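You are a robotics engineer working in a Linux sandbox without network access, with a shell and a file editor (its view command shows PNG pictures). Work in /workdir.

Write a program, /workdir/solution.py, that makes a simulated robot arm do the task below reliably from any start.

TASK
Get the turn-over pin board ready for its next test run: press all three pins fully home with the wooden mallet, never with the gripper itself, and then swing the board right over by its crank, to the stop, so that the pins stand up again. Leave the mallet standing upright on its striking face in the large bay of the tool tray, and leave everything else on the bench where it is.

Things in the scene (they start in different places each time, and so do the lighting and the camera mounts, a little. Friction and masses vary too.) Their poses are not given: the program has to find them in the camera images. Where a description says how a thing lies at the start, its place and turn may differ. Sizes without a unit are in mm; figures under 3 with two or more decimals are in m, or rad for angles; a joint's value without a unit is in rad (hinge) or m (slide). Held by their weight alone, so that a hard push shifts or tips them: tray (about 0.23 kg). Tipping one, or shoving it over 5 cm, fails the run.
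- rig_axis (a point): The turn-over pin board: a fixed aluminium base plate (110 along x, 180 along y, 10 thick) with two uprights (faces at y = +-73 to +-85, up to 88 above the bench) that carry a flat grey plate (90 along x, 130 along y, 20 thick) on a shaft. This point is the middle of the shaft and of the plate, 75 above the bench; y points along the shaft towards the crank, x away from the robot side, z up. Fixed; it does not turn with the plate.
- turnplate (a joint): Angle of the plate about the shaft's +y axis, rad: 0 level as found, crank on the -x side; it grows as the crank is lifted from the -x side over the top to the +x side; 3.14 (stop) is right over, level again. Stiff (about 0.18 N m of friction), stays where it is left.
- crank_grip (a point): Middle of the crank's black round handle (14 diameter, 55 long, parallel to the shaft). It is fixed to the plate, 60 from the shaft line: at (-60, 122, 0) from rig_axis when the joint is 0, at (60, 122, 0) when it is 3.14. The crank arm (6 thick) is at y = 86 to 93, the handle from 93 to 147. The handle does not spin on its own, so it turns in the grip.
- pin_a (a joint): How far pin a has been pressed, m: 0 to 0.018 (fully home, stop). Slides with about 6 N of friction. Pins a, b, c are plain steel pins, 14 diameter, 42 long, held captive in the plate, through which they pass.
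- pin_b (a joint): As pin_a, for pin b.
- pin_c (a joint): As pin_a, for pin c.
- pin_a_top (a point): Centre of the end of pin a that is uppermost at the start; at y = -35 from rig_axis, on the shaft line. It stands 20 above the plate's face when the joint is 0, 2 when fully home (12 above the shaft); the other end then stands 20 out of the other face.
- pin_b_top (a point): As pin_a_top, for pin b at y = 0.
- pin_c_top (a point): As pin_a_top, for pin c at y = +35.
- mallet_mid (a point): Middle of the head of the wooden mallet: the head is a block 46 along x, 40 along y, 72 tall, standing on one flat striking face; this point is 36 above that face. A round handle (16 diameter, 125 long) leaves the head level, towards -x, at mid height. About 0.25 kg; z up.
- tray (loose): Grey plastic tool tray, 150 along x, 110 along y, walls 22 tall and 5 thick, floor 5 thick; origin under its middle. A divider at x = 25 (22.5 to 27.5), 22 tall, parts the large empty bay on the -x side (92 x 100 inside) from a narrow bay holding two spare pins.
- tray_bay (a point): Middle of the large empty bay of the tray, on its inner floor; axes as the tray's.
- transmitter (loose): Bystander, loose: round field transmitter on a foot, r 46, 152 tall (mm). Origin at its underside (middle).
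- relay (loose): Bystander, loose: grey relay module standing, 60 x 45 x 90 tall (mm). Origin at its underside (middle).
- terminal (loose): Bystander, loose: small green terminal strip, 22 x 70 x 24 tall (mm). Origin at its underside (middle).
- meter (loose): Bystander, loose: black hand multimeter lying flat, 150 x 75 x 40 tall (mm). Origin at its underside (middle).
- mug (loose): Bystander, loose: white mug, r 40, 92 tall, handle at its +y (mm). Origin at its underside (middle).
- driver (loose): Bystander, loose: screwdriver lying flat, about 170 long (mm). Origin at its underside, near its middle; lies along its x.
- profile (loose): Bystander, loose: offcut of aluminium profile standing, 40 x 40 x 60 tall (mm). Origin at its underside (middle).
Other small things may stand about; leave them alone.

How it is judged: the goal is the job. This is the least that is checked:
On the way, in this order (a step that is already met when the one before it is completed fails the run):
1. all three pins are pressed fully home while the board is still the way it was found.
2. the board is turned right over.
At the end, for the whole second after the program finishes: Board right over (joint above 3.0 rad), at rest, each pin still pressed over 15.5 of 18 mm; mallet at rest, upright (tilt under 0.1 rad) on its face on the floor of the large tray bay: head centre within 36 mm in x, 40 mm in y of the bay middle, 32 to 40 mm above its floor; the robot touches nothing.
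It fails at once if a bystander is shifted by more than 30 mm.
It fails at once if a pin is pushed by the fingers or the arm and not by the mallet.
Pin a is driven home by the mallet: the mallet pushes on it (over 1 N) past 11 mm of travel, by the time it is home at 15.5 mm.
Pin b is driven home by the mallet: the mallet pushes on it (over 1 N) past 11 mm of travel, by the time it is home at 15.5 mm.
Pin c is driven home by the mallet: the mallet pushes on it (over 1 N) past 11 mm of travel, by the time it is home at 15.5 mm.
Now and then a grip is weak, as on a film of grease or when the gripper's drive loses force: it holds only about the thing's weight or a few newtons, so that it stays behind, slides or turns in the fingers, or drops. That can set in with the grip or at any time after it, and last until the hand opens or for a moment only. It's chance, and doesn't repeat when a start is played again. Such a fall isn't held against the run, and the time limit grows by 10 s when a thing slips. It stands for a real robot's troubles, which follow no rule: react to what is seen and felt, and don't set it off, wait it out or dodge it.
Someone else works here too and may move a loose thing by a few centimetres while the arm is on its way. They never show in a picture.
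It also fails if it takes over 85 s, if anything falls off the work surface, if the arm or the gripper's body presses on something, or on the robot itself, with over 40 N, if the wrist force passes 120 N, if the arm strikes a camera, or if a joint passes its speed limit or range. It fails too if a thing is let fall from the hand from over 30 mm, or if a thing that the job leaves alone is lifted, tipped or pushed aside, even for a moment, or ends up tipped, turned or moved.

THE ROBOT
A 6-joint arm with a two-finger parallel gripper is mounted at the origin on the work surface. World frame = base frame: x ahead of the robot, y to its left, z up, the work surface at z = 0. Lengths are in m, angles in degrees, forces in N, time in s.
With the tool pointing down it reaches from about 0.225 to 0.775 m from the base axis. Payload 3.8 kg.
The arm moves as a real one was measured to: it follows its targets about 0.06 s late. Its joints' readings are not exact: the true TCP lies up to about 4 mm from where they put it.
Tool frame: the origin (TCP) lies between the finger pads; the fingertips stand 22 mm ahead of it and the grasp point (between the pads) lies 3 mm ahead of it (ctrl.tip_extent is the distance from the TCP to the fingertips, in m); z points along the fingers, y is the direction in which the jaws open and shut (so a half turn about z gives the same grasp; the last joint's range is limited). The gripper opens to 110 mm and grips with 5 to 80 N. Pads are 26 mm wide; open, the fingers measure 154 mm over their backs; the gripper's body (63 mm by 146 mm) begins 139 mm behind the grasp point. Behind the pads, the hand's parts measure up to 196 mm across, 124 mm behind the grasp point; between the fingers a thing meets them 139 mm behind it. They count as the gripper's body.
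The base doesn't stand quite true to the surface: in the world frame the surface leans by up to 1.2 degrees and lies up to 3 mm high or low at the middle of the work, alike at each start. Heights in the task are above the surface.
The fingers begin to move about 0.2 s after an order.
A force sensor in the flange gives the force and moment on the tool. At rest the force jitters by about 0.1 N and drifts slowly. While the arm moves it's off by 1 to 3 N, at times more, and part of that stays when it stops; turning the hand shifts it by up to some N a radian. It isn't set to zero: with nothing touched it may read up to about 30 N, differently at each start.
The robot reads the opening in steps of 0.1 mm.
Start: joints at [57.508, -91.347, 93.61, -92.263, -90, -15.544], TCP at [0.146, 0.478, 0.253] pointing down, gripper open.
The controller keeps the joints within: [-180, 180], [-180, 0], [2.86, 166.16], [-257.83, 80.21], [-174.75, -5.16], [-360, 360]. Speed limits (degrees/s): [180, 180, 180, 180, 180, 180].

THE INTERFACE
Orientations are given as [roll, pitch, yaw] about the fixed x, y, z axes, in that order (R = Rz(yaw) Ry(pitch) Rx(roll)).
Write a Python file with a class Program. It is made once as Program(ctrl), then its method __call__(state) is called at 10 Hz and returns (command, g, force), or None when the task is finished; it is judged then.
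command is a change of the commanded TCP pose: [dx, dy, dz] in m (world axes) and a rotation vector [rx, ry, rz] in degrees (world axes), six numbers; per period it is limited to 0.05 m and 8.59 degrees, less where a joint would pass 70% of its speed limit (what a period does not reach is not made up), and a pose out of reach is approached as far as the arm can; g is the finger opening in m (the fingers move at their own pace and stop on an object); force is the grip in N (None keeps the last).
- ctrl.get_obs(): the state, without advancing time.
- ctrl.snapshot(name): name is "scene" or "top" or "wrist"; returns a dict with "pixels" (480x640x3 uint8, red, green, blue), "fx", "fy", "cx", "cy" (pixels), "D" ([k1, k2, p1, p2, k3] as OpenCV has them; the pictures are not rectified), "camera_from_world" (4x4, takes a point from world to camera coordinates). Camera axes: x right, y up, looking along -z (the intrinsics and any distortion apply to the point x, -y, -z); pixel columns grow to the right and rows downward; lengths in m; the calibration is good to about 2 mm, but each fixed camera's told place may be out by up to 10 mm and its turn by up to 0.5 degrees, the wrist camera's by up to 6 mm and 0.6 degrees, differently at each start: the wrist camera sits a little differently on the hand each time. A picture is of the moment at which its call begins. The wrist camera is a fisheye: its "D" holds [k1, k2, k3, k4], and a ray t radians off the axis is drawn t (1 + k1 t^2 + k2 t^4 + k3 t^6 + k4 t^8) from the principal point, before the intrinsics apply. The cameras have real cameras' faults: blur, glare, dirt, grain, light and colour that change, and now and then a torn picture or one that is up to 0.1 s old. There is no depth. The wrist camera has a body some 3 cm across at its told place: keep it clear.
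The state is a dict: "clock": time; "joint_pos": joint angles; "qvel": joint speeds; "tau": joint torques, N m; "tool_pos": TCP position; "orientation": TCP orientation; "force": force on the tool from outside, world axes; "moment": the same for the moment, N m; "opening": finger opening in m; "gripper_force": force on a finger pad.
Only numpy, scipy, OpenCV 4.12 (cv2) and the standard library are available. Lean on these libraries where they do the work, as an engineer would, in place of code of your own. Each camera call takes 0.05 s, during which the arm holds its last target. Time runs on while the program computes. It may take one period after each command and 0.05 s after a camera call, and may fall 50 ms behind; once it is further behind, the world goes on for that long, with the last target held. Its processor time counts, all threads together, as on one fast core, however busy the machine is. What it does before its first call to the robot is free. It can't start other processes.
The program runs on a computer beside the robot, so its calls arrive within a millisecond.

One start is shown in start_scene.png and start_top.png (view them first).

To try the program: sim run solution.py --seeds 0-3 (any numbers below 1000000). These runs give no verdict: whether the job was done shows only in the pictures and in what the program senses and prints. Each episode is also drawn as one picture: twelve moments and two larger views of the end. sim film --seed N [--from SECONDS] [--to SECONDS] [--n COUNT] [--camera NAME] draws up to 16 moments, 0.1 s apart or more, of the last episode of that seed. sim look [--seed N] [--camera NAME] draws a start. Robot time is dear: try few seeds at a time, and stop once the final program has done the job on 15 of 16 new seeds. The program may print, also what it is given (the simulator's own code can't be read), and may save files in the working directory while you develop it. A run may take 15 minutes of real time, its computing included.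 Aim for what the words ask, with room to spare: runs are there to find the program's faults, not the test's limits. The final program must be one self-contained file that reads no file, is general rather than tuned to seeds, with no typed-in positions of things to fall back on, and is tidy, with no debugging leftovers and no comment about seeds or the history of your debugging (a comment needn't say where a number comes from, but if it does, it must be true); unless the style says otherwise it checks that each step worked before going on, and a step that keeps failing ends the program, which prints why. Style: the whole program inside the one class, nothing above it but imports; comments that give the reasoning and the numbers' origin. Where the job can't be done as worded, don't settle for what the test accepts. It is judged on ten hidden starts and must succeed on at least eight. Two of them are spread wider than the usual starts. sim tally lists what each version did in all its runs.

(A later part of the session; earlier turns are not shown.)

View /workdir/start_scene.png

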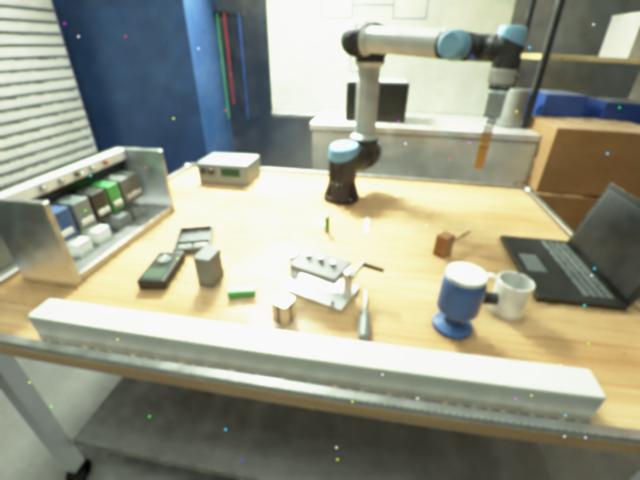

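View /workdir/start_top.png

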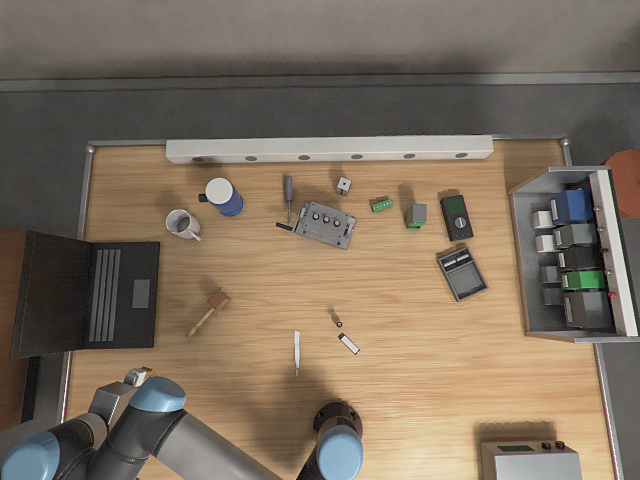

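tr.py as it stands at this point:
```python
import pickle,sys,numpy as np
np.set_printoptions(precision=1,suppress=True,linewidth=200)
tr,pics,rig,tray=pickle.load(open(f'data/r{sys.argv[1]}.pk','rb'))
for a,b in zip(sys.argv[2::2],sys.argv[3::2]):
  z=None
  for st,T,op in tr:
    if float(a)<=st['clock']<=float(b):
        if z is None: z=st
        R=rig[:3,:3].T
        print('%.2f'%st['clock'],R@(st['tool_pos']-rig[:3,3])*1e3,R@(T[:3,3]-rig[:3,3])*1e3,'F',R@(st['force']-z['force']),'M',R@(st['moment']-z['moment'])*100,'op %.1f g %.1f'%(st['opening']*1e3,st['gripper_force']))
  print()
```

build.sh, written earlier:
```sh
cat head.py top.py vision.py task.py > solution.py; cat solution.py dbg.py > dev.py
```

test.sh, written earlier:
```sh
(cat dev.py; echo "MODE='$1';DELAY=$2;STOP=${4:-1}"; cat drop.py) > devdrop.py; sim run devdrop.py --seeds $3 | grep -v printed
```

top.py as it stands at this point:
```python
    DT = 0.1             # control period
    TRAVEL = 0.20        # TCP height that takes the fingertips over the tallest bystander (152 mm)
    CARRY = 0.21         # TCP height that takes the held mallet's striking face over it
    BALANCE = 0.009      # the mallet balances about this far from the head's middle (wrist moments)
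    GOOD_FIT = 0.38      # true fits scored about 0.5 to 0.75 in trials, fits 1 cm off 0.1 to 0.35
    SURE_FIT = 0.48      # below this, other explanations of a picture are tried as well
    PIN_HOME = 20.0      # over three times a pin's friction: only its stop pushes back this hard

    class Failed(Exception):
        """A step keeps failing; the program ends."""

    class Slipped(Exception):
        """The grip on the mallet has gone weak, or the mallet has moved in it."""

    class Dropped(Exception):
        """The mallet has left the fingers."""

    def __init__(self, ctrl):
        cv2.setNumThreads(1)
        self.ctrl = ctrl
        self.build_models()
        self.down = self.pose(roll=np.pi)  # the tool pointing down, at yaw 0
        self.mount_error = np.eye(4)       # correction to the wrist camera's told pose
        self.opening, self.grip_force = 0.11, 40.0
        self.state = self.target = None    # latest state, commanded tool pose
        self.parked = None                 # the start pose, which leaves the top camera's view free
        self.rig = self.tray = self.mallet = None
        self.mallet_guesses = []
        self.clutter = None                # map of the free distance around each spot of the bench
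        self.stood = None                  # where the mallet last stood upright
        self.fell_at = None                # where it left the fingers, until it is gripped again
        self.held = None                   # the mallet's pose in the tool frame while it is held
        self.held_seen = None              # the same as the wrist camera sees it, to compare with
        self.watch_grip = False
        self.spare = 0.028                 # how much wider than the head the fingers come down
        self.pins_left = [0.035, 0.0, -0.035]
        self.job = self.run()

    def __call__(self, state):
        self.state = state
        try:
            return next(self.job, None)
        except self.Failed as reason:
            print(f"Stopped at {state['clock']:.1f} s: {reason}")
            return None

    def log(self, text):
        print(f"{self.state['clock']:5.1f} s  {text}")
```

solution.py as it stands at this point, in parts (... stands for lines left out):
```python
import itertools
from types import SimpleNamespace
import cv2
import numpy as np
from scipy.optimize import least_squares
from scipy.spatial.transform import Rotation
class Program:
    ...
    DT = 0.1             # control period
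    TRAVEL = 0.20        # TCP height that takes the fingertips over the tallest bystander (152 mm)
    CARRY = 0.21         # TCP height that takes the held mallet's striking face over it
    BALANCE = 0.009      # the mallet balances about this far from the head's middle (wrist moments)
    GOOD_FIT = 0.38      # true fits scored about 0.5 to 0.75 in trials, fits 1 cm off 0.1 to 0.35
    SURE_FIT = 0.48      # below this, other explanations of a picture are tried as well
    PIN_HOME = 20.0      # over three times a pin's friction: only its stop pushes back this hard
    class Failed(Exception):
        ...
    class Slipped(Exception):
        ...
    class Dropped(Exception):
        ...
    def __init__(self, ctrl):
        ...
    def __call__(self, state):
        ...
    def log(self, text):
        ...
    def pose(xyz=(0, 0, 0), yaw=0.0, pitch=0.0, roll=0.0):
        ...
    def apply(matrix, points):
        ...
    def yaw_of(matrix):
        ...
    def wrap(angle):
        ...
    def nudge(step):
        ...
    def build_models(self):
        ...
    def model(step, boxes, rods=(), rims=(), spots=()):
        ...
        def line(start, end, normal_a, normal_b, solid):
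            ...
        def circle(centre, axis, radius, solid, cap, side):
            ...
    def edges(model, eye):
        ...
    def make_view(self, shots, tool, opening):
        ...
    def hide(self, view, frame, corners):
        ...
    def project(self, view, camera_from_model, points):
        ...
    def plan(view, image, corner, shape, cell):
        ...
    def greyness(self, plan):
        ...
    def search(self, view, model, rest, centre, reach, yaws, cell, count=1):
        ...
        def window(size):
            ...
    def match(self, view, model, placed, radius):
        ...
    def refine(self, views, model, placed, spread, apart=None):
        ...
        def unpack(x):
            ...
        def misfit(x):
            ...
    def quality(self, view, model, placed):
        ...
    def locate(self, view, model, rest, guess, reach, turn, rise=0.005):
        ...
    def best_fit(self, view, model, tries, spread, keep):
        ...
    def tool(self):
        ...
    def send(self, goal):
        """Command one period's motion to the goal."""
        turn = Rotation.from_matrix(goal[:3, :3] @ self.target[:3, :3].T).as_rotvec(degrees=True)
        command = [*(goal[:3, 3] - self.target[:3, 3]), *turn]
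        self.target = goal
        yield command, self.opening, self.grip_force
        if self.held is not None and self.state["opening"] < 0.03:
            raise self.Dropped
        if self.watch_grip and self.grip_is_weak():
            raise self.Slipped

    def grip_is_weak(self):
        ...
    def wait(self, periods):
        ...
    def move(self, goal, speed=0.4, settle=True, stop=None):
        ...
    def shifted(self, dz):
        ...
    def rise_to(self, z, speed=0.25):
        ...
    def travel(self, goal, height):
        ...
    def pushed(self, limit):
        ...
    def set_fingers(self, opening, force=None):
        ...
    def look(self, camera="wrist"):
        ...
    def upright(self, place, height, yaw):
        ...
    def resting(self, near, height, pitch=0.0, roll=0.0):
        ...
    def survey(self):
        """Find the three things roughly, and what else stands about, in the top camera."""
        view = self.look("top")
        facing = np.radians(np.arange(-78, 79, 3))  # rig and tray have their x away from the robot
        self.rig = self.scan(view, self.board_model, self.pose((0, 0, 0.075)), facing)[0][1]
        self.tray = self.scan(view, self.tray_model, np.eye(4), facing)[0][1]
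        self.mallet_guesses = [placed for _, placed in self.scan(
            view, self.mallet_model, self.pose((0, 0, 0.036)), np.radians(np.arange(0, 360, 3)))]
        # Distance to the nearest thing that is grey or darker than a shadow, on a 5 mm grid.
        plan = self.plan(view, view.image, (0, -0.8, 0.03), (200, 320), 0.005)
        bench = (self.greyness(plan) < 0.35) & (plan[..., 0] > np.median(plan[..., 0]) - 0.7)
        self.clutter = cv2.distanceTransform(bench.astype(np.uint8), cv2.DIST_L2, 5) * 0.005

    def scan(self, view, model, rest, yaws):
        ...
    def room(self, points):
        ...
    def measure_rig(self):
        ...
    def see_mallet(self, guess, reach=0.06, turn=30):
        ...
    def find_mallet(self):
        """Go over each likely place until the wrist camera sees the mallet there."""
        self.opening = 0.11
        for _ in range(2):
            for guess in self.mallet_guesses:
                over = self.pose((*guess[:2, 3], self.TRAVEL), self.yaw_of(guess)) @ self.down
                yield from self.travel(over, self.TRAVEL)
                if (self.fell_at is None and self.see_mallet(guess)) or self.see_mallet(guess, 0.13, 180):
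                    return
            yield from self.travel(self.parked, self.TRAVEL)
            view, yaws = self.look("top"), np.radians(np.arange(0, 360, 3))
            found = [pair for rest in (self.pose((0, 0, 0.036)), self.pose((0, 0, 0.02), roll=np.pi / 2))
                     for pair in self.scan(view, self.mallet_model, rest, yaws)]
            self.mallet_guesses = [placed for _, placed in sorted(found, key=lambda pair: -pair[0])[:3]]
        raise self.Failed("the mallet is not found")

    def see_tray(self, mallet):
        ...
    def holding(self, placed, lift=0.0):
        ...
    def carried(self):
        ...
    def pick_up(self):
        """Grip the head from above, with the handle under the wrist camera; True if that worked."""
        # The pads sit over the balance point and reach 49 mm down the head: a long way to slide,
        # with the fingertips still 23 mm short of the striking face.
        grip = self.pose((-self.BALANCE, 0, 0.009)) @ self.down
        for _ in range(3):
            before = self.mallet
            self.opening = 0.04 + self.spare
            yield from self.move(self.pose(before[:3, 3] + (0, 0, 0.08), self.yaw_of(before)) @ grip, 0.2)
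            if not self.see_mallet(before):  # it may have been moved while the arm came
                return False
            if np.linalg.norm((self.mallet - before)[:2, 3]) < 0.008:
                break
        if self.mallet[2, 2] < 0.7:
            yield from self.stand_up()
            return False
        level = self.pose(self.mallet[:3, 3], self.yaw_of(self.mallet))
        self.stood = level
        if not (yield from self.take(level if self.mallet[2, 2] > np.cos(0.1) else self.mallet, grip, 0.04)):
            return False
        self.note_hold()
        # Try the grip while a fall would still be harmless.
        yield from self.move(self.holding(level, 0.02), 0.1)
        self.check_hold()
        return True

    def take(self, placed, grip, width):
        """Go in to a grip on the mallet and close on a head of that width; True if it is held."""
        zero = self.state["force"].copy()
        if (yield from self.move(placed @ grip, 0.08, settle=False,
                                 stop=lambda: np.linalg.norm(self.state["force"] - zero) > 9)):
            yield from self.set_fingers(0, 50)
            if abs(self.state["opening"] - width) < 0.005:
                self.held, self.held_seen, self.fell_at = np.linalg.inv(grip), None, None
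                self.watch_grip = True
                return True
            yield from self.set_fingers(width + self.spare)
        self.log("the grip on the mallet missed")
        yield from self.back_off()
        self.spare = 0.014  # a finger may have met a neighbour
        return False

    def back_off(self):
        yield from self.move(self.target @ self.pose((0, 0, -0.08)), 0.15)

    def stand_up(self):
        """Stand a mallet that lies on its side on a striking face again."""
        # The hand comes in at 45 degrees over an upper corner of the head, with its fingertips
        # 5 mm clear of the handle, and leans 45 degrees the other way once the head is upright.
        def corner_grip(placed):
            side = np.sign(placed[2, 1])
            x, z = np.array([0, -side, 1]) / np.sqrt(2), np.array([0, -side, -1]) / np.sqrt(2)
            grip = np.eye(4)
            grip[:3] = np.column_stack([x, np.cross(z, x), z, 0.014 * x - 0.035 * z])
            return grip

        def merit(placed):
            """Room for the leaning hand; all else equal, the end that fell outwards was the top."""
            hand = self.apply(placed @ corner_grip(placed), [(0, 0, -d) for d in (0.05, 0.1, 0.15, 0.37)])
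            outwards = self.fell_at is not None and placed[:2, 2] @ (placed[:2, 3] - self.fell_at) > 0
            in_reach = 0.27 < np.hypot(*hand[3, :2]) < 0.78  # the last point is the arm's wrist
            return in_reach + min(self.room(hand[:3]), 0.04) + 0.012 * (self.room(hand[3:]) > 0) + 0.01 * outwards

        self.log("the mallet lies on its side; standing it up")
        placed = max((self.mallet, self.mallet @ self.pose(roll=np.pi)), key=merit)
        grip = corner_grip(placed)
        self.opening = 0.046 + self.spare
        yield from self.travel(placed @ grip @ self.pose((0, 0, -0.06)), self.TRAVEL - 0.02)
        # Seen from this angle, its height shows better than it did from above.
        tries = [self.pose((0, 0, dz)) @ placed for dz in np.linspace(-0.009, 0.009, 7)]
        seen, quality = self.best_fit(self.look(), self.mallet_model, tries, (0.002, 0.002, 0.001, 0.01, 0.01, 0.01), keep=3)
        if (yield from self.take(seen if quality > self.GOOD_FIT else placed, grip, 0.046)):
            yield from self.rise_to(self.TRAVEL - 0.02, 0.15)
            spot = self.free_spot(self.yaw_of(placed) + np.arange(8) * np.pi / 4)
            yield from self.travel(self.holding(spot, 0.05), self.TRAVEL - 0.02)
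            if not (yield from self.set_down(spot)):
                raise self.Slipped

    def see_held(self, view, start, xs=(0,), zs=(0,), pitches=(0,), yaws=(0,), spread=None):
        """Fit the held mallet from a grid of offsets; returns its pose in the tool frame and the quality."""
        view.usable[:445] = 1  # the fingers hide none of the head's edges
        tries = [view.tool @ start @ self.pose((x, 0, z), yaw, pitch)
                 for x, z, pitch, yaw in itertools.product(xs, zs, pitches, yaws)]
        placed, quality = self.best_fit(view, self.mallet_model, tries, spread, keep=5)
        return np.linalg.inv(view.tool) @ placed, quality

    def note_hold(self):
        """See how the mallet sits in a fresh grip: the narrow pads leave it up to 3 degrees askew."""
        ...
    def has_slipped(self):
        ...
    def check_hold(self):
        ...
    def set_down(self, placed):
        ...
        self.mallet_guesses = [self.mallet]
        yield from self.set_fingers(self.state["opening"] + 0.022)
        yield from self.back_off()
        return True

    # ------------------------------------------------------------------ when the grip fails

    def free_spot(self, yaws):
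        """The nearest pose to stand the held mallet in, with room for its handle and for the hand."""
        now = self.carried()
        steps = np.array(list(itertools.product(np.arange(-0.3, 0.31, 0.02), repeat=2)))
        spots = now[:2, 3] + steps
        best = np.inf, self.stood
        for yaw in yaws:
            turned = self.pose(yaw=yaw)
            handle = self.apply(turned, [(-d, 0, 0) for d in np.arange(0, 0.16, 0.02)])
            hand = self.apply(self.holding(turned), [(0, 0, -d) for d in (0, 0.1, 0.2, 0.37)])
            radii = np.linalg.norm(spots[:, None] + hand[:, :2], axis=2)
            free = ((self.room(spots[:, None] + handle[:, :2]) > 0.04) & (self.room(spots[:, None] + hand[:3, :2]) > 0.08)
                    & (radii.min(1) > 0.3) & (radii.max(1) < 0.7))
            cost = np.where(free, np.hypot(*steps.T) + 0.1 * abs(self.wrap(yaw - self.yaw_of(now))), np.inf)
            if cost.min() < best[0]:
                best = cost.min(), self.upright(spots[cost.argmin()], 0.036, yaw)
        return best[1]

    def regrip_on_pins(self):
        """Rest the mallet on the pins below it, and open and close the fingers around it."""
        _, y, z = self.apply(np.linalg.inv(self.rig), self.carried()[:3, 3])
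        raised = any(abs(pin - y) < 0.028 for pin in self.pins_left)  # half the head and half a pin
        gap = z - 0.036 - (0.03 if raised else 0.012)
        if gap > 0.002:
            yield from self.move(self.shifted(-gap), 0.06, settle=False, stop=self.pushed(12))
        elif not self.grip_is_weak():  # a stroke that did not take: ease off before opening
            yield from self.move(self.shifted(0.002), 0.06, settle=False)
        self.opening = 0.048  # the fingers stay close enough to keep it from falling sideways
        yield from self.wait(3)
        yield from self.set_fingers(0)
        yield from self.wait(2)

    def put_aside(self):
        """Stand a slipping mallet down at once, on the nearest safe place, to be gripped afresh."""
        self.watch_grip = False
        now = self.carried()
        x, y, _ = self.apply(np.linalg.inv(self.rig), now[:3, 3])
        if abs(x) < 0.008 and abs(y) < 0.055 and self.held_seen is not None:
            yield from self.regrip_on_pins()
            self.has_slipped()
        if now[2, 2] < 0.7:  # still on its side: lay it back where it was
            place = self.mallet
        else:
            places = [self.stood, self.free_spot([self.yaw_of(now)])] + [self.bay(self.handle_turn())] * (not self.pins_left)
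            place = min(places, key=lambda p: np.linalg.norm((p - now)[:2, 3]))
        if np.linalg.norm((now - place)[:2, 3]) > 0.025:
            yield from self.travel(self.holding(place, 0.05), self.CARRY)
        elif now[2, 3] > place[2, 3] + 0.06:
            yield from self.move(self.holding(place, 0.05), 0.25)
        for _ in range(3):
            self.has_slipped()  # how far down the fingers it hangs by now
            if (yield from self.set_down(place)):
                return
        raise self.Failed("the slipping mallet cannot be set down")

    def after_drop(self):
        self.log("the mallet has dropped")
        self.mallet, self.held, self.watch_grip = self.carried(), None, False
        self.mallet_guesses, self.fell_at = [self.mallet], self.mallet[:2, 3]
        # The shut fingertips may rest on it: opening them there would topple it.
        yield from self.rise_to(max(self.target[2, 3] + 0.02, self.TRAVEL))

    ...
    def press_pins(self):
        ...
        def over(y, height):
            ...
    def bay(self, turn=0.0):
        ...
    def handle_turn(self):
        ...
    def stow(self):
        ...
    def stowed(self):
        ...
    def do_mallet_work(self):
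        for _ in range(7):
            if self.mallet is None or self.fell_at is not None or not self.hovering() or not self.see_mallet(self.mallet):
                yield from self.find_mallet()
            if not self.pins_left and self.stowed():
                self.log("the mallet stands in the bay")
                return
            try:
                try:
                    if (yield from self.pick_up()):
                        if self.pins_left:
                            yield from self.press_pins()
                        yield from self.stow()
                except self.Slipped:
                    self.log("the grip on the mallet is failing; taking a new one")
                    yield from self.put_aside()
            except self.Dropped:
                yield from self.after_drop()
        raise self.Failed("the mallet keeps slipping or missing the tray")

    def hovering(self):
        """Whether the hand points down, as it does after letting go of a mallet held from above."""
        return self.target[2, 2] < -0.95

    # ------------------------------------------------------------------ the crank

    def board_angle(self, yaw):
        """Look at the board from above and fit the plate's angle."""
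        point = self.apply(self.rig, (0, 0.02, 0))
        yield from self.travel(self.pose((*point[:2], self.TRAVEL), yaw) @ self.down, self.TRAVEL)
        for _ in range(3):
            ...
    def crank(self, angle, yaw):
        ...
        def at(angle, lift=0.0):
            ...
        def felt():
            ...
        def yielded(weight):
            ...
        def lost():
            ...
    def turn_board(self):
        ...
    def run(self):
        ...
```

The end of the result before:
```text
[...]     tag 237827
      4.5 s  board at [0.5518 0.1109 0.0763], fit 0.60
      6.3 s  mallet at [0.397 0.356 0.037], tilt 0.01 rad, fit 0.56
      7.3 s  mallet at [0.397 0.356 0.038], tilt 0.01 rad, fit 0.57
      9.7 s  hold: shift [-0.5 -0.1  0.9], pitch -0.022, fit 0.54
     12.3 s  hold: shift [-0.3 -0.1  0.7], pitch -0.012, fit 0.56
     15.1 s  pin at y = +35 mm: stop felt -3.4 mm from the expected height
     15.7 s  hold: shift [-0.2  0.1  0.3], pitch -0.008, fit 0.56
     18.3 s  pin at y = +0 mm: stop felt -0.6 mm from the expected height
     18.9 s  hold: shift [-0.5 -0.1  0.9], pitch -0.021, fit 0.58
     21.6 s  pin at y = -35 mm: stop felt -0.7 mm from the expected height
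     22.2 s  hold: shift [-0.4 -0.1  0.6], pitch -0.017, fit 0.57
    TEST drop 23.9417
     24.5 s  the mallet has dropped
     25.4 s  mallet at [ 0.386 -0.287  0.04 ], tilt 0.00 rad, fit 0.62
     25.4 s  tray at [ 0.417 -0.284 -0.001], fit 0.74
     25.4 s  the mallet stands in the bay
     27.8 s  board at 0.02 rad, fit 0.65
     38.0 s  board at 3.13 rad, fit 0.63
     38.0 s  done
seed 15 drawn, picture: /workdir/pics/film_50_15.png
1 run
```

```bash
cd /workdir; sim film --seed 5 --from 14.5 --to 29 --n 16 --camera scene;  sim film --seed 5 --from 16 --to 19.5 --n 8 --camera wrist
```

View /workdir/pics/film_49_5.png

```text
picture: /workdir/pics/part_2_5.png
picture: /workdir/pics/part_3_5.png
```

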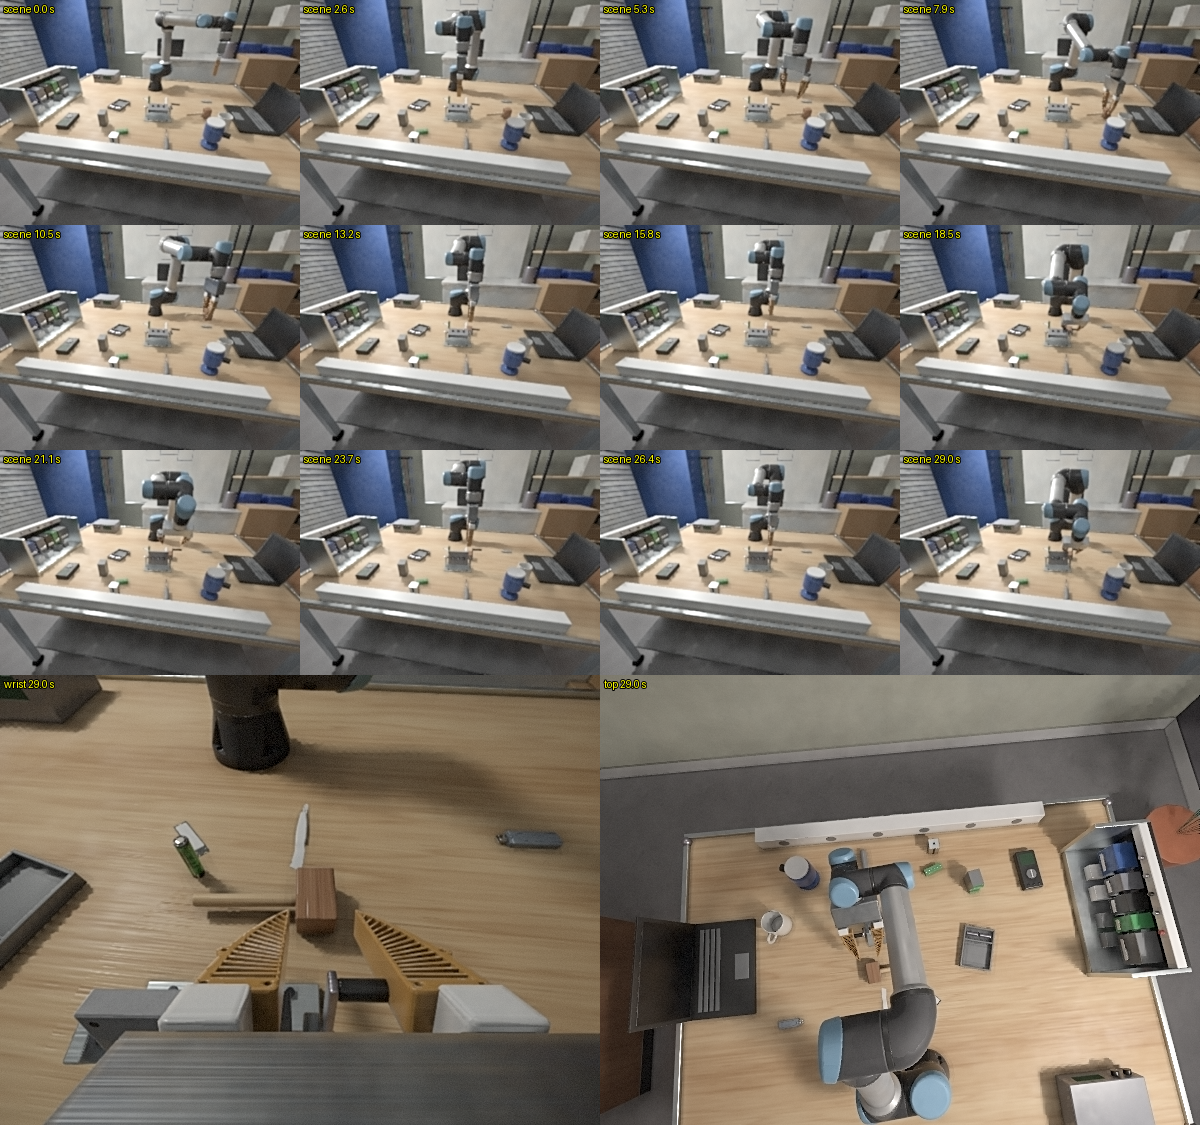

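```bash
cd /workdir; python3 - <<'E'
s=open('task.py').read()
a=s.index("    def stand_up("); b=s.index("    def see_held")
s=s[:a]+'''    def stand_up(self):
        """Stand a mallet that lies on its side on a striking face again."""
        # Its two ends look alike; the one that fell away from where it dropped was the top.
        placed = max((self.mallet, self.mallet @ self.pose(roll=np.pi)),
                     key=lambda p: p[:2, 2] @ (p[:2, 3] - self.toppled_from))
        # The hand comes in at 45 degrees over that end's upper corner, with its fingertips 5 mm
        # clear of the handle, and leans 45 degrees the other way once the head is upright.
        side = np.sign(placed[2, 1])
        x, z = np.array([0, -side, 1]) / np.sqrt(2), np.array([0, -side, -1]) / np.sqrt(2)
        corner = np.eye(4)
        corner[:3] = np.column_stack([x, np.cross(z, x), z, 0.014 * x - 0.035 * z])

        if self.hand_fits(placed @ corner, 0.06):
            self.log("the mallet lies on its side; standing it up")
            self.opening = 0.046 + self.spare
            yield from self.travel(placed @ corner @ self.pose((0, 0, -0.06)), self.TRAVEL)
            # Seen from this angle, its height shows better than it did from above.
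            tries = [self.pose((0, 0, dz)) @ placed for dz in np.linspace(-0.009, 0.009, 7)]
            spread = (0.002, 0.002, 0.001, 0.01, 0.01, 0.01)
            seen, quality = self.best_fit(self.look(), self.mallet_model, tries, spread, keep=3)
            if not (yield from self.take(seen if quality > self.GOOD_FIT else placed, corner, 0.046)):
                return
            spot = self.free_spot(np.arange(8) * np.pi / 4, corner)
        else:
            self.log("the mallet lies on its side in a tight place; moving it into the open")
            # From above, by the handle next to the head, with the fingertips 6 mm over the bench.
            handle = self.pose(roll=-side * np.pi / 2) @ self.pose((-0.04, 0, 0.008)) @ self.down
            yield from self.set_fingers(0.016 + self.spare)
            yield from self.move(placed @ handle @ self.pose((0, 0, -0.06)), 0.15)
            if not (yield from self.take(placed, handle, 0.016)):
                return
            spot = self.free_spot(np.arange(12) * np.pi / 6, corner, 0.02, side * np.pi / 2)
            self.toppled_from = self.apply(spot, (0, 0, -0.056))[:2]
        yield from self.travel(self.holding(spot, 0.03), self.CARRY)
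        if not (yield from self.set_down(spot)):
            raise self.Slipped

'''+s[b:]
a=s.index("    def free_spot("); b=s.index("    def regrip_on_pins")
s=s[:a]+'''    def hand_fits(self, tool, margin, shifts=(0, 0)):
        """Whether the hand, at a tool pose moved by each of the shifts, has room and is in easy reach."""
        axis = self.apply(tool, [(0, 0, -d) for d in (0.04, 0.1, 0.16, 0.22, 0.37)])  # ends at the arm's wrist
        axis = np.asarray(shifts)[..., None, :] + axis[:, :2]
        radii = np.linalg.norm(axis, axis=-1)
        return ((self.room(axis[..., :4, :]) > margin) & (self.room(axis[..., 4:, :]) > 0)
                & (radii.min(-1) > 0.2 + margin) & (radii.max(-1) < 0.8 - margin))

    def free_spot(self, yaws, grip, height=0.036, roll=0.0):
        """The nearest pose to put the held mallet in, with room for it and for the hand in a grip."""
        now = self.carried()
        steps = np.array(list(itertools.product(np.arange(-0.5, 0.51, 0.02), repeat=2)))
        spots = now[:2, 3] + steps
        least, best = np.inf, self.upright(self.stood[:2, 3], height, self.yaw_of(self.stood))
        for yaw in yaws:
            turned = self.pose(yaw=yaw, roll=roll)
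            handle = spots[:, None] + self.apply(turned, [(-d, 0, 0) for d in np.arange(0, 0.16, 0.02)])[:, :2]
            free = (self.room(handle) > 0.04) & (self.room(handle[:, :1]) > 0.08) & self.hand_fits(turned @ grip, 0.08, spots)
            cost = np.where(free, np.hypot(*steps.T) + 0.1 * abs(self.wrap(yaw - self.yaw_of(now))), np.inf)
            if cost.min() < least:
                least, best = cost.min(), self.upright(spots[cost.argmin()], height, yaw)
        return best @ self.pose(roll=roll)

'''+s[b:]
s=s.replace("""            places = [self.stood, self.free_spot([self.yaw_of(now)])] + [self.bay(self.handle_turn())] * (not self.pins_left)
""","""            places = [self.stood, self.free_spot([self.yaw_of(now)], np.linalg.inv(self.held))]
            if not self.pins_left:
                places.append(self.bay(self.handle_turn()))
""")
s=s.replace("""self.state["opening"] < 0.03:""","""self.state["opening"] < 0.6 * self.held_width:""")
s=s.replace("""                self.held, self.held_seen, self.fell_at = np.linalg.inv(grip), None, None
""","""                self.held, self.held_seen, self.held_width = np.linalg.inv(grip), None, width
""")
s=s.replace("""                if (self.fell_at is None and self.see_mallet(guess)) or self.see_mallet(guess, 0.13, 180):
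                    return
""","""                if (not self.dropped and self.see_mallet(guess)) or self.see_mallet(guess, 0.13, 180):
                    self.dropped = False
                    return
""")
s=s.replace("self.mallet_guesses, self.fell_at = [self.mallet], self.mallet[:2, 3]","self.mallet_guesses, self.toppled_from, self.dropped = [self.mallet], self.mallet[:2, 3], True")
s=s.replace("""            if self.mallet is None or self.fell_at is not None or not self.hovering() or not self.see_mallet(self.mallet):
""","""            # Having just let go from above, the hand is already where it can see the mallet.
            over_it = self.mallet is not None and not self.dropped and self.target[2, 2] < -0.95
            if not (over_it and self.see_mallet(self.mallet)):
""")
a=s.index("    def hovering("); b=s.index("    # ------------------------------------------------------------------ the crank")
s=s[:a]+s[b:]
s=s.replace("""        self.stood = level
""","""        self.stood, self.toppled_from = level, level[:2, 3]
""")
s=s.replace("""        # Distance to the nearest thing that is grey""","""        self.stood = self.mallet_guesses[0]
        self.toppled_from = self.stood[:2, 3]
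        # Distance to the nearest thing that is grey""")
s=s.replace("for _ in range(7):","for _ in range(8):")
open('task.py','w').write(s)
s=open('top.py').read()
s=s.replace("""        self.fell_at = None                # where it left the fingers, until it is gripped again
""","""        self.toppled_from = None           # where its foot was before it fell over
        self.dropped = False               # whether it has fallen and not been seen since
""").replace("""        self.watch_grip = False
""","""        self.held_width = 0.0
        self.watch_grip = False            # whether a loss of grip force is to interrupt the work
""")
open('top.py','w').write(s)
E
sh build.sh; (sh test.sh drop 0.7 5 0; sh test.sh drop 1.5 1 ; sh test.sh drop 1.2 9; sh test.sh drop 5.0 6 ) | grep -v "hold: "
```

```text
seed 5: ran (78.42 s, 2.77 s of it while the program computed)
  peaks (forces smoothed over 0.04 s; joint_speed as a share of its limit): {'wrist_N': 60.52, 'joint_speed': 0.58}
    tag 395500
      4.3 s  board at [0.5085 0.0757 0.0699], fit 0.62
      6.1 s  mallet at [0.454 0.405 0.033], tilt 0.01 rad, fit 0.58
      7.1 s  mallet at [0.453 0.405 0.033], tilt 0.00 rad, fit 0.61
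    TEST drop 11.0917
     11.7 s  the mallet has dropped
     12.6 s  mallet at [0.599 0.19  0.031], tilt 0.00 rad, fit 0.28
     18.0 s  mallet at [0.253 0.118 0.014], tilt 1.57 rad, fit 0.62
     19.3 s  mallet at [0.253 0.119 0.016], tilt 1.57 rad, fit 0.66
     19.3 s  the mallet lies on its side in a tight place; moving it into the open
     27.4 s  mallet at [0.335 0.281 0.019], tilt 1.57 rad, fit 0.65
     28.2 s  mallet at [0.336 0.281 0.019], tilt 1.57 rad, fit 0.58
     28.2 s  the mallet lies on its side; standing it up
     40.8 s  mallet at [0.339 0.303 0.032], tilt 0.01 rad, fit 0.50
     41.8 s  mallet at [0.339 0.303 0.033], tilt 0.01 rad, fit 0.52
     49.5 s  pin at y = +35 mm: stop felt -1.9 mm from the expected height
     52.8 s  pin at y = +0 mm: stop felt -0.7 mm from the expected height
     55.9 s  pin at y = -35 mm: stop felt -0.3 mm from the expected height
     59.1 s  tray at [ 0.398 -0.232 -0.007], fit 0.69
     60.3 s  tray at [ 0.398 -0.231 -0.006], fit 0.66
     63.8 s  mallet at [ 0.375 -0.226  0.032], tilt 0.01 rad, fit 0.67
     63.8 s  tray at [ 0.398 -0.231 -0.006], fit 0.73
     63.8 s  the mallet stands in the bay
     66.6 s  board at 0.01 rad, fit 0.66
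     76.9 s  board at 3.14 rad, fit 0.63
     76.9 s  done
seed 5 drawn, picture: /workdir/pics/film_51_5.png
1 run
seed 1: ran (45.48 s, 2.13 s of it while the program computed)
  peaks (forces smoothed over 0.04 s; joint_speed as a share of its limit): {'wrist_N': 15.78, 'joint_speed': 0.7}
    tag 302130
      5.1 s  board at [ 0.629  -0.0173  0.0709], fit 0.57
      7.3 s  mallet at [ 0.3   -0.376  0.033], tilt 0.01 rad, fit 0.63
      8.3 s  mallet at [ 0.3   -0.376  0.032], tilt 0.01 rad, fit 0.61
    TEST drop 13.2917
     13.9 s  the mallet has dropped
     14.8 s  mallet at [ 0.48  -0.058  0.019], tilt 1.57 rad, fit 0.38
     16.6 s  mallet at [ 0.421 -0.063  0.013], tilt 1.56 rad, fit 0.63
     17.6 s  mallet at [ 0.423 -0.063  0.013], tilt 1.57 rad, fit 0.69
     17.6 s  the mallet lies on its side in a tight place; moving it into the open
     25.9 s  mallet at [ 0.421 -0.082  0.012], tilt 1.57 rad, fit 0.67
     26.6 s  mallet at [ 0.422 -0.082  0.011], tilt 1.57 rad, fit 0.65
     26.6 s  the mallet lies on its side; standing it up
     40.3 s  mallet at [ 0.342 -0.081  0.033], tilt 0.00 rad, fit 0.62
     41.3 s  mallet at [ 0.341 -0.08   0.032], tilt 0.00 rad, fit 0.58
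    Stopped at 44.2 s: test over
seed 1 drawn, picture: /workdir/pics/film_52_1.png
1 run
seed 9: stopped at 20.57 s: the force at the wrist passed 120 N (20.57 s, 2.49 s of it while the program computed)
  peaks (forces smoothed over 0.04 s; joint_speed as a share of its limit): {'wrist_N': 120.5, 'joint_speed': 0.58}; upsets: ['mallet was moved 22 mm at 6.2 s']
    tag 321182
      4.9 s  board at [ 0.5866 -0.0349  0.0724], fit 0.56
      6.7 s  mallet at [0.46  0.309 0.037], tilt 0.01 rad, fit 0.54
      7.9 s  mallet at [0.461 0.31  0.038], tilt 0.01 rad, fit 0.60
    TEST drop 12.45
     13.2 s  the mallet has dropped
     14.2 s  mallet at [0.617 0.01  0.015], tilt 1.57 rad, fit 0.45
     15.6 s  mallet at [0.594 0.04  0.018], tilt 1.58 rad, fit 0.48
     16.9 s  mallet at [0.607 0.057 0.022], tilt 1.58 rad, fit 0.42
     18.1 s  mallet at [0.593 0.003 0.026], tilt 1.58 rad, fit 0.54
     18.1 s  the mallet lies on its side in a tight place; moving it into the open
     20.5 s  the grip on the mallet missed
seed 9 drawn, picture: /workdir/pics/film_53_9.png
1 run
seed 6: ran (33.71 s, 1.86 s of it while the program computed)
  peaks (forces smoothed over 0.04 s; joint_speed as a share of its limit): {'wrist_N': 26.57, 'joint_speed': 0.42}
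    tag 153758
      4.8 s  board at [ 0.5883 -0.0204  0.0747], fit 0.55
      6.9 s  mallet at [0.424 0.462 0.042], tilt 0.01 rad, fit 0.51
      8.0 s  mallet at [0.423 0.462 0.042], tilt 0.02 rad, fit 0.55
     10.2 s  the grip on the mallet is failing; taking a new one
     12.2 s  mallet at [0.422 0.462 0.041], tilt 0.01 rad, fit 0.54
     12.9 s  mallet at [0.424 0.462 0.042], tilt 0.01 rad, fit 0.55
    TEST drop 21.3583
     21.5 s  pin at y = +35 mm: stop felt -1.9 mm from the expected height
     22.1 s  the grip on the mallet is failing; taking a new one
     28.7 s  mallet at [0.447 0.023 0.036], tilt 0.01 rad, fit 0.54
     29.5 s  mallet at [0.447 0.023 0.037], tilt 0.01 rad, fit 0.56
    Stopped at 32.4 s: test over
seed 6 drawn, picture: /workdir/pics/film_54_6.png
1 run
```

View /workdir/pics/film_53_9.png

```bash
cd /workdir; python3 tr.py 395500 19 40 | awk '{print}' | python3 -c "
import sys,re
for l in sys.stdin:
    m=re.search(r'F \[(.*?)\]',l)
    if m and max(abs(float(x)) for x in m.group(1).split())>9: print(l,end='')" | cut -c1-150; python3 tr.py 153758 9.3 12.2 | cut -c1-150
```

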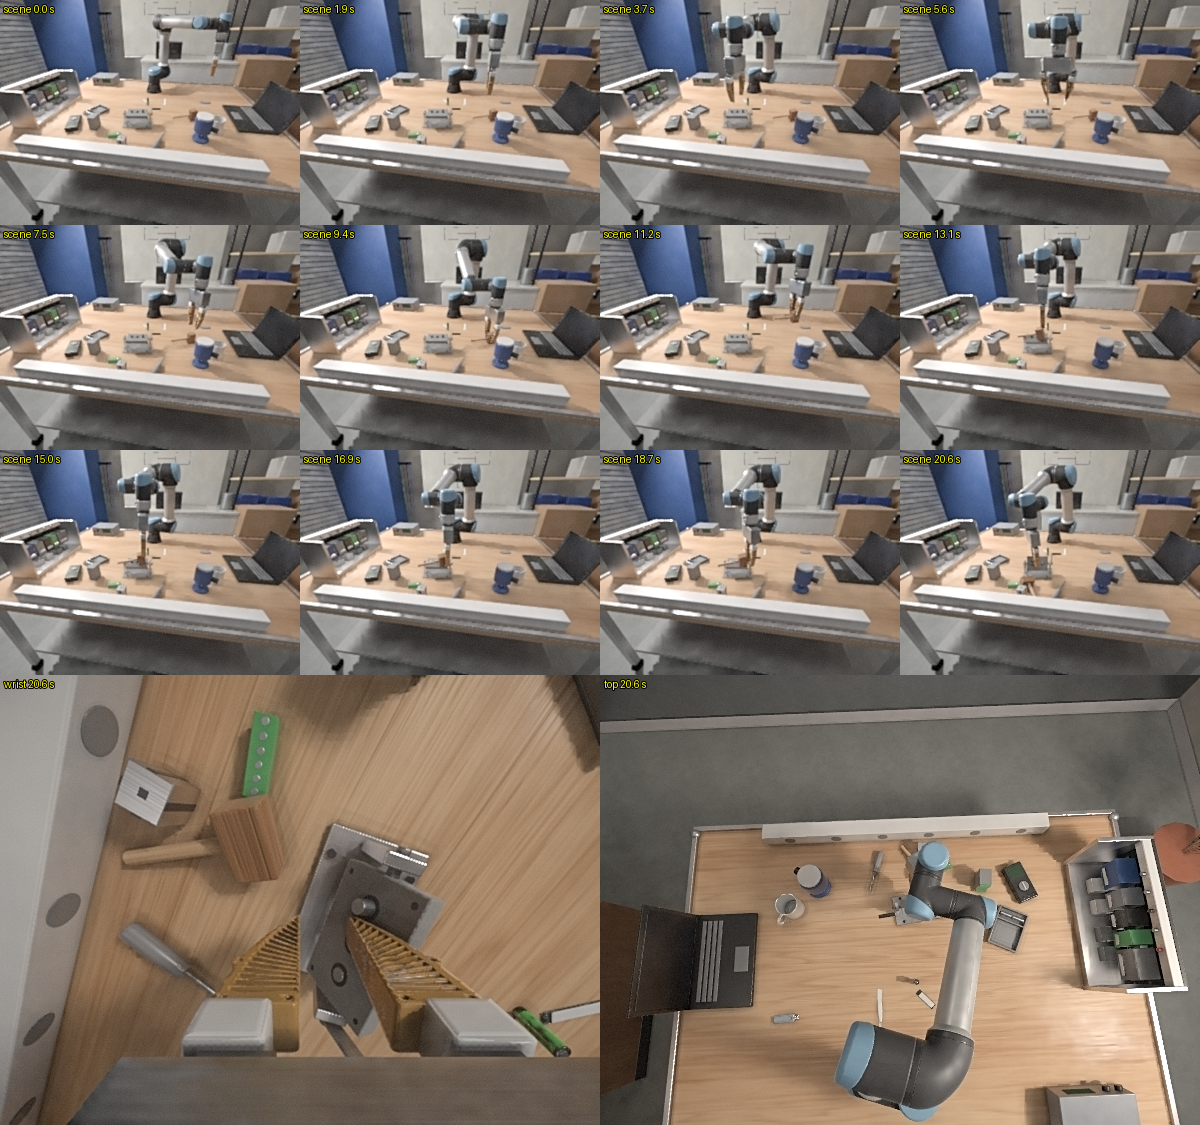

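```text
21.54 [-230.5   32.   -49.7] [-231.2   32.4  -50.8] F [-19.7   2.2  60.9] M [195.9 704.5  41.8] op 44.0 g 30.1
21.64 [-230.4   32.   -49.6] [-231.2   32.4  -50.8] F [-20.2   2.1  58. ] M [190.8 709.1  42.6] op 44.0 g 28.5
21.74 [-229.1   31.7  -49.2] [-231.2   32.4  -50.8] F [-1.4 -1.4 37.9] M [28.  68.7  5.9] op 18.3 g 19.3
21.84 [-229.    31.7  -49.1] [-231.2   32.4  -50.8] F [-1.3 -0.4 37.8] M [49.5 45.2  2.9] op 12.5 g 60.9
21.94 [-229.    31.7  -49.1] [-231.3   32.4  -42.9] F [-0.9 -0.7 37.6] M [50.6 46.7  2. ] op 12.5 g 60.9
26.04 [-155.4  179.1  -45.9] [-155.5  179.1  -46.8] F [-8.4 -4.  21. ] M [-91.4 247.5  36.3] op 12.4 g 55.9
26.14 [-155.2  179.1  -46.1] [-155.5  179.1  -46.8] F [-11.6  -5.1  27.8] M [-117.4  359.9   36.4] op 12.4 g 58.0
26.24 [-155.2  179.1  -46.1] [-155.5  179.1  -46.8] F [-11.2  -4.9  26.3] M [-113.2  347.6   35.7] op 12.4 g 57.8
26.34 [-154.4  179.2  -45.9] [-155.5  179.1  -46.8] F [ 0.9 -1.8 12.9] M [-22.8 -56.3  32.4] op 29.8 g 5.9
26.44 [-154.3  179.2  -45.9] [-155.5  179.1  -46.8] F [ 1.2 -1.8 12.8] M [-21.5 -63.4  32.6] op 33.7 g 6.0
26.54 [-154.3  179.3  -45.9] [-155.6  179.1  -40.1] F [ 1.4 -1.8 13. ] M [-22.2 -66.1  32.4] op 34.3 g 6.0
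37.08 [-133.3  240.5    2.3] [-133.1  240.8    0.6] F [ 4.9 -5.5 27.7] M [-45.7 386.6 163.2] op 43.8 g 49.9
37.18 [-133.2  240.4    2.2] [-133.1  240.8    0.6] F [ 4.2 -6.  29.3] M [-49.3 440.  173.7] op 43.8 g 49.9
37.28 [-133.3  240.4    2.2] [-133.1  240.8    0.6] F [ 4.1 -5.9 28.6] M [-51.4 426.1 173.1] op 43.8 g 49.9
9.32 [-130.4  487.   -25.4] [-130.4  486.9  -29.8] F [0. 0. 0.] M [0. 0. 0.] op 67.9 g 0.0
9.43 [-130.7  486.8  -30.1] [-130.4  486.9  -29.8] F [-0.7 -0.1 -0.7] M [-2.3  2.1 -0.5] op 67.9 g 0.0
9.53 [-130.5  486.9  -29.9] [-130.4  486.9  -29.8] F [-0.9  0.   0.1] M [ 0.1  1.  -0.9] op 67.9 g 0.0
9.62 [-130.5  486.9  -29.8] [-130.4  486.9  -29.8] F [-0.6 -0.1  0.3] M [-1.5  1.1 -0.7] op 42.0 g 0.0
9.72 [-130.4  487.   -29.7] [-130.4  486.9  -29.8] F [-0.7  0.5  0.6] M [12.4 -4.2 -0.1] op 38.0 g 50.0
9.82 [-130.4  487.   -29.8] [-130.6  487.   -19.8] F [-0.5  0.   0.3] M [12.9 -5.5 -0.8] op 38.0 g 50.0
10.15 [-130.9  486.7  -25.9] [-130.6  487.   -21. ] F [-0.3 -0.1 -2.9] M [1.7 2.  0.7] op 38.9 g 23.9
10.40 [-130.7  487.   -20.5] [-130.6  487.   -22.2] F [-1.4  0.2 -3.3] M [2.2 4.4 0.1] op 37.8 g 50.0
10.50 [-130.8  486.8  -21.9] [-130.6  486.9  -23.4] F [-0.9  0.6 -3. ] M [3.8 2.2 0.8] op 37.8 g 50.0
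10.60 [-130.8  486.8  -23.1] [-130.6  486.9  -24.6] F [-1.   0.1 -2.9] M [3.  1.6 2.7] op 37.8 g 50.0
10.70 [-130.9  486.8  -24.3] [-130.7  486.9  -25.8] F [-1.   0.1 -2.7] M [2.5 2.  1.9] op 37.8 g 50.0
10.80 [-130.8  486.8  -25.3] [-130.7  486.9  -25.8] F [-3.8 -1.1  5.5] M [-37.5  66.4   1.4] op 37.8 g 50.0
10.90 [-130.6  487.   -25.3] [-130.7  486.9  -25.8] F [-3.7 -1.5  7.1] M [-45.   78.2   1.7] op 37.8 g 50.0
11.00 [-130.6  486.9  -25.3] [-130.7  486.9  -25.8] F [-3.7 -1.4  6.6] M [-41.8  73.7   1.7] op 37.8 g 50.0
11.10 [-130.6  486.9  -25.7] [-130.7  486.9  -25.8] F [-1.2  0.3  0.2] M [0.9 3.4 0.8] op 55.3 g 0.0
11.20 [-130.7  486.9  -25.8] [-130.7  486.9  -25.8] F [-1.   0.   0.2] M [0.4 1.6 1.7] op 59.3 g 0.0
11.30 [-130.7  486.9  -25.8] [-130.7  486.9  -19.1] F [-1.4  0.1  0.2] M [0.3 0.8 1. ] op 59.7 g 0.0
11.40 [-131.   486.8  -23.1] [-130.9  487.    -5.8] F [-1.4  0.5 -0.7] M [-0.9  3.2 -0.1] op 59.9 g 0.0
11.50 [-131.1  486.8  -13.6] [-131.1  487.2    7.6] F [-0.9  0.2 -0.9] M [-0.3  3.3  0.5] op 59.9 g 0.0
11.60 [-131.   487.1    0.1] [-131.3  487.3   20.9] F [-1.1 -0.2 -0.3] M [-0.6  4.4 -0.3] op 59.9 g 0.0
11.70 [-131.2  487.3   13.5] [-131.5  487.4   34.2] F [ 0.4  0.2 -0.4] M [1.7 3.6 1.8] op 59.9 g 0.0
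11.80 [-131.4  487.4   26.8] [-131.7  487.5   47.6] F [-0.3  0.   0.1] M [-0.8  2.8  1.1] op 59.9 g 0.0
11.90 [-131.5  487.5   40.2] [-131.8  487.6   54.2] F [-1.7 -0.   0.1] M [-0.2  4.   0.6] op 59.9 g 0.0
12.00 [-131.5  487.7   50.8] [-131.8  487.6   54.2] F [-1.6 -0.2  0.3] M [1.7 2.9 2.1] op 59.9 g 0.0
12.10 [-131.6  487.7   54.6] [-131.8  487.6   54.2] F [-1.3  0.3 -0.1] M [0.7 4.  1.1] op 59.9 g 0.0
12.20 [-131.8  487.6   54.3] [-131.9  487.4   51.9] F [-1.2  0.1 -0.6] M [-1.2  5.4  0.5] op 59.9 g 0.0
```

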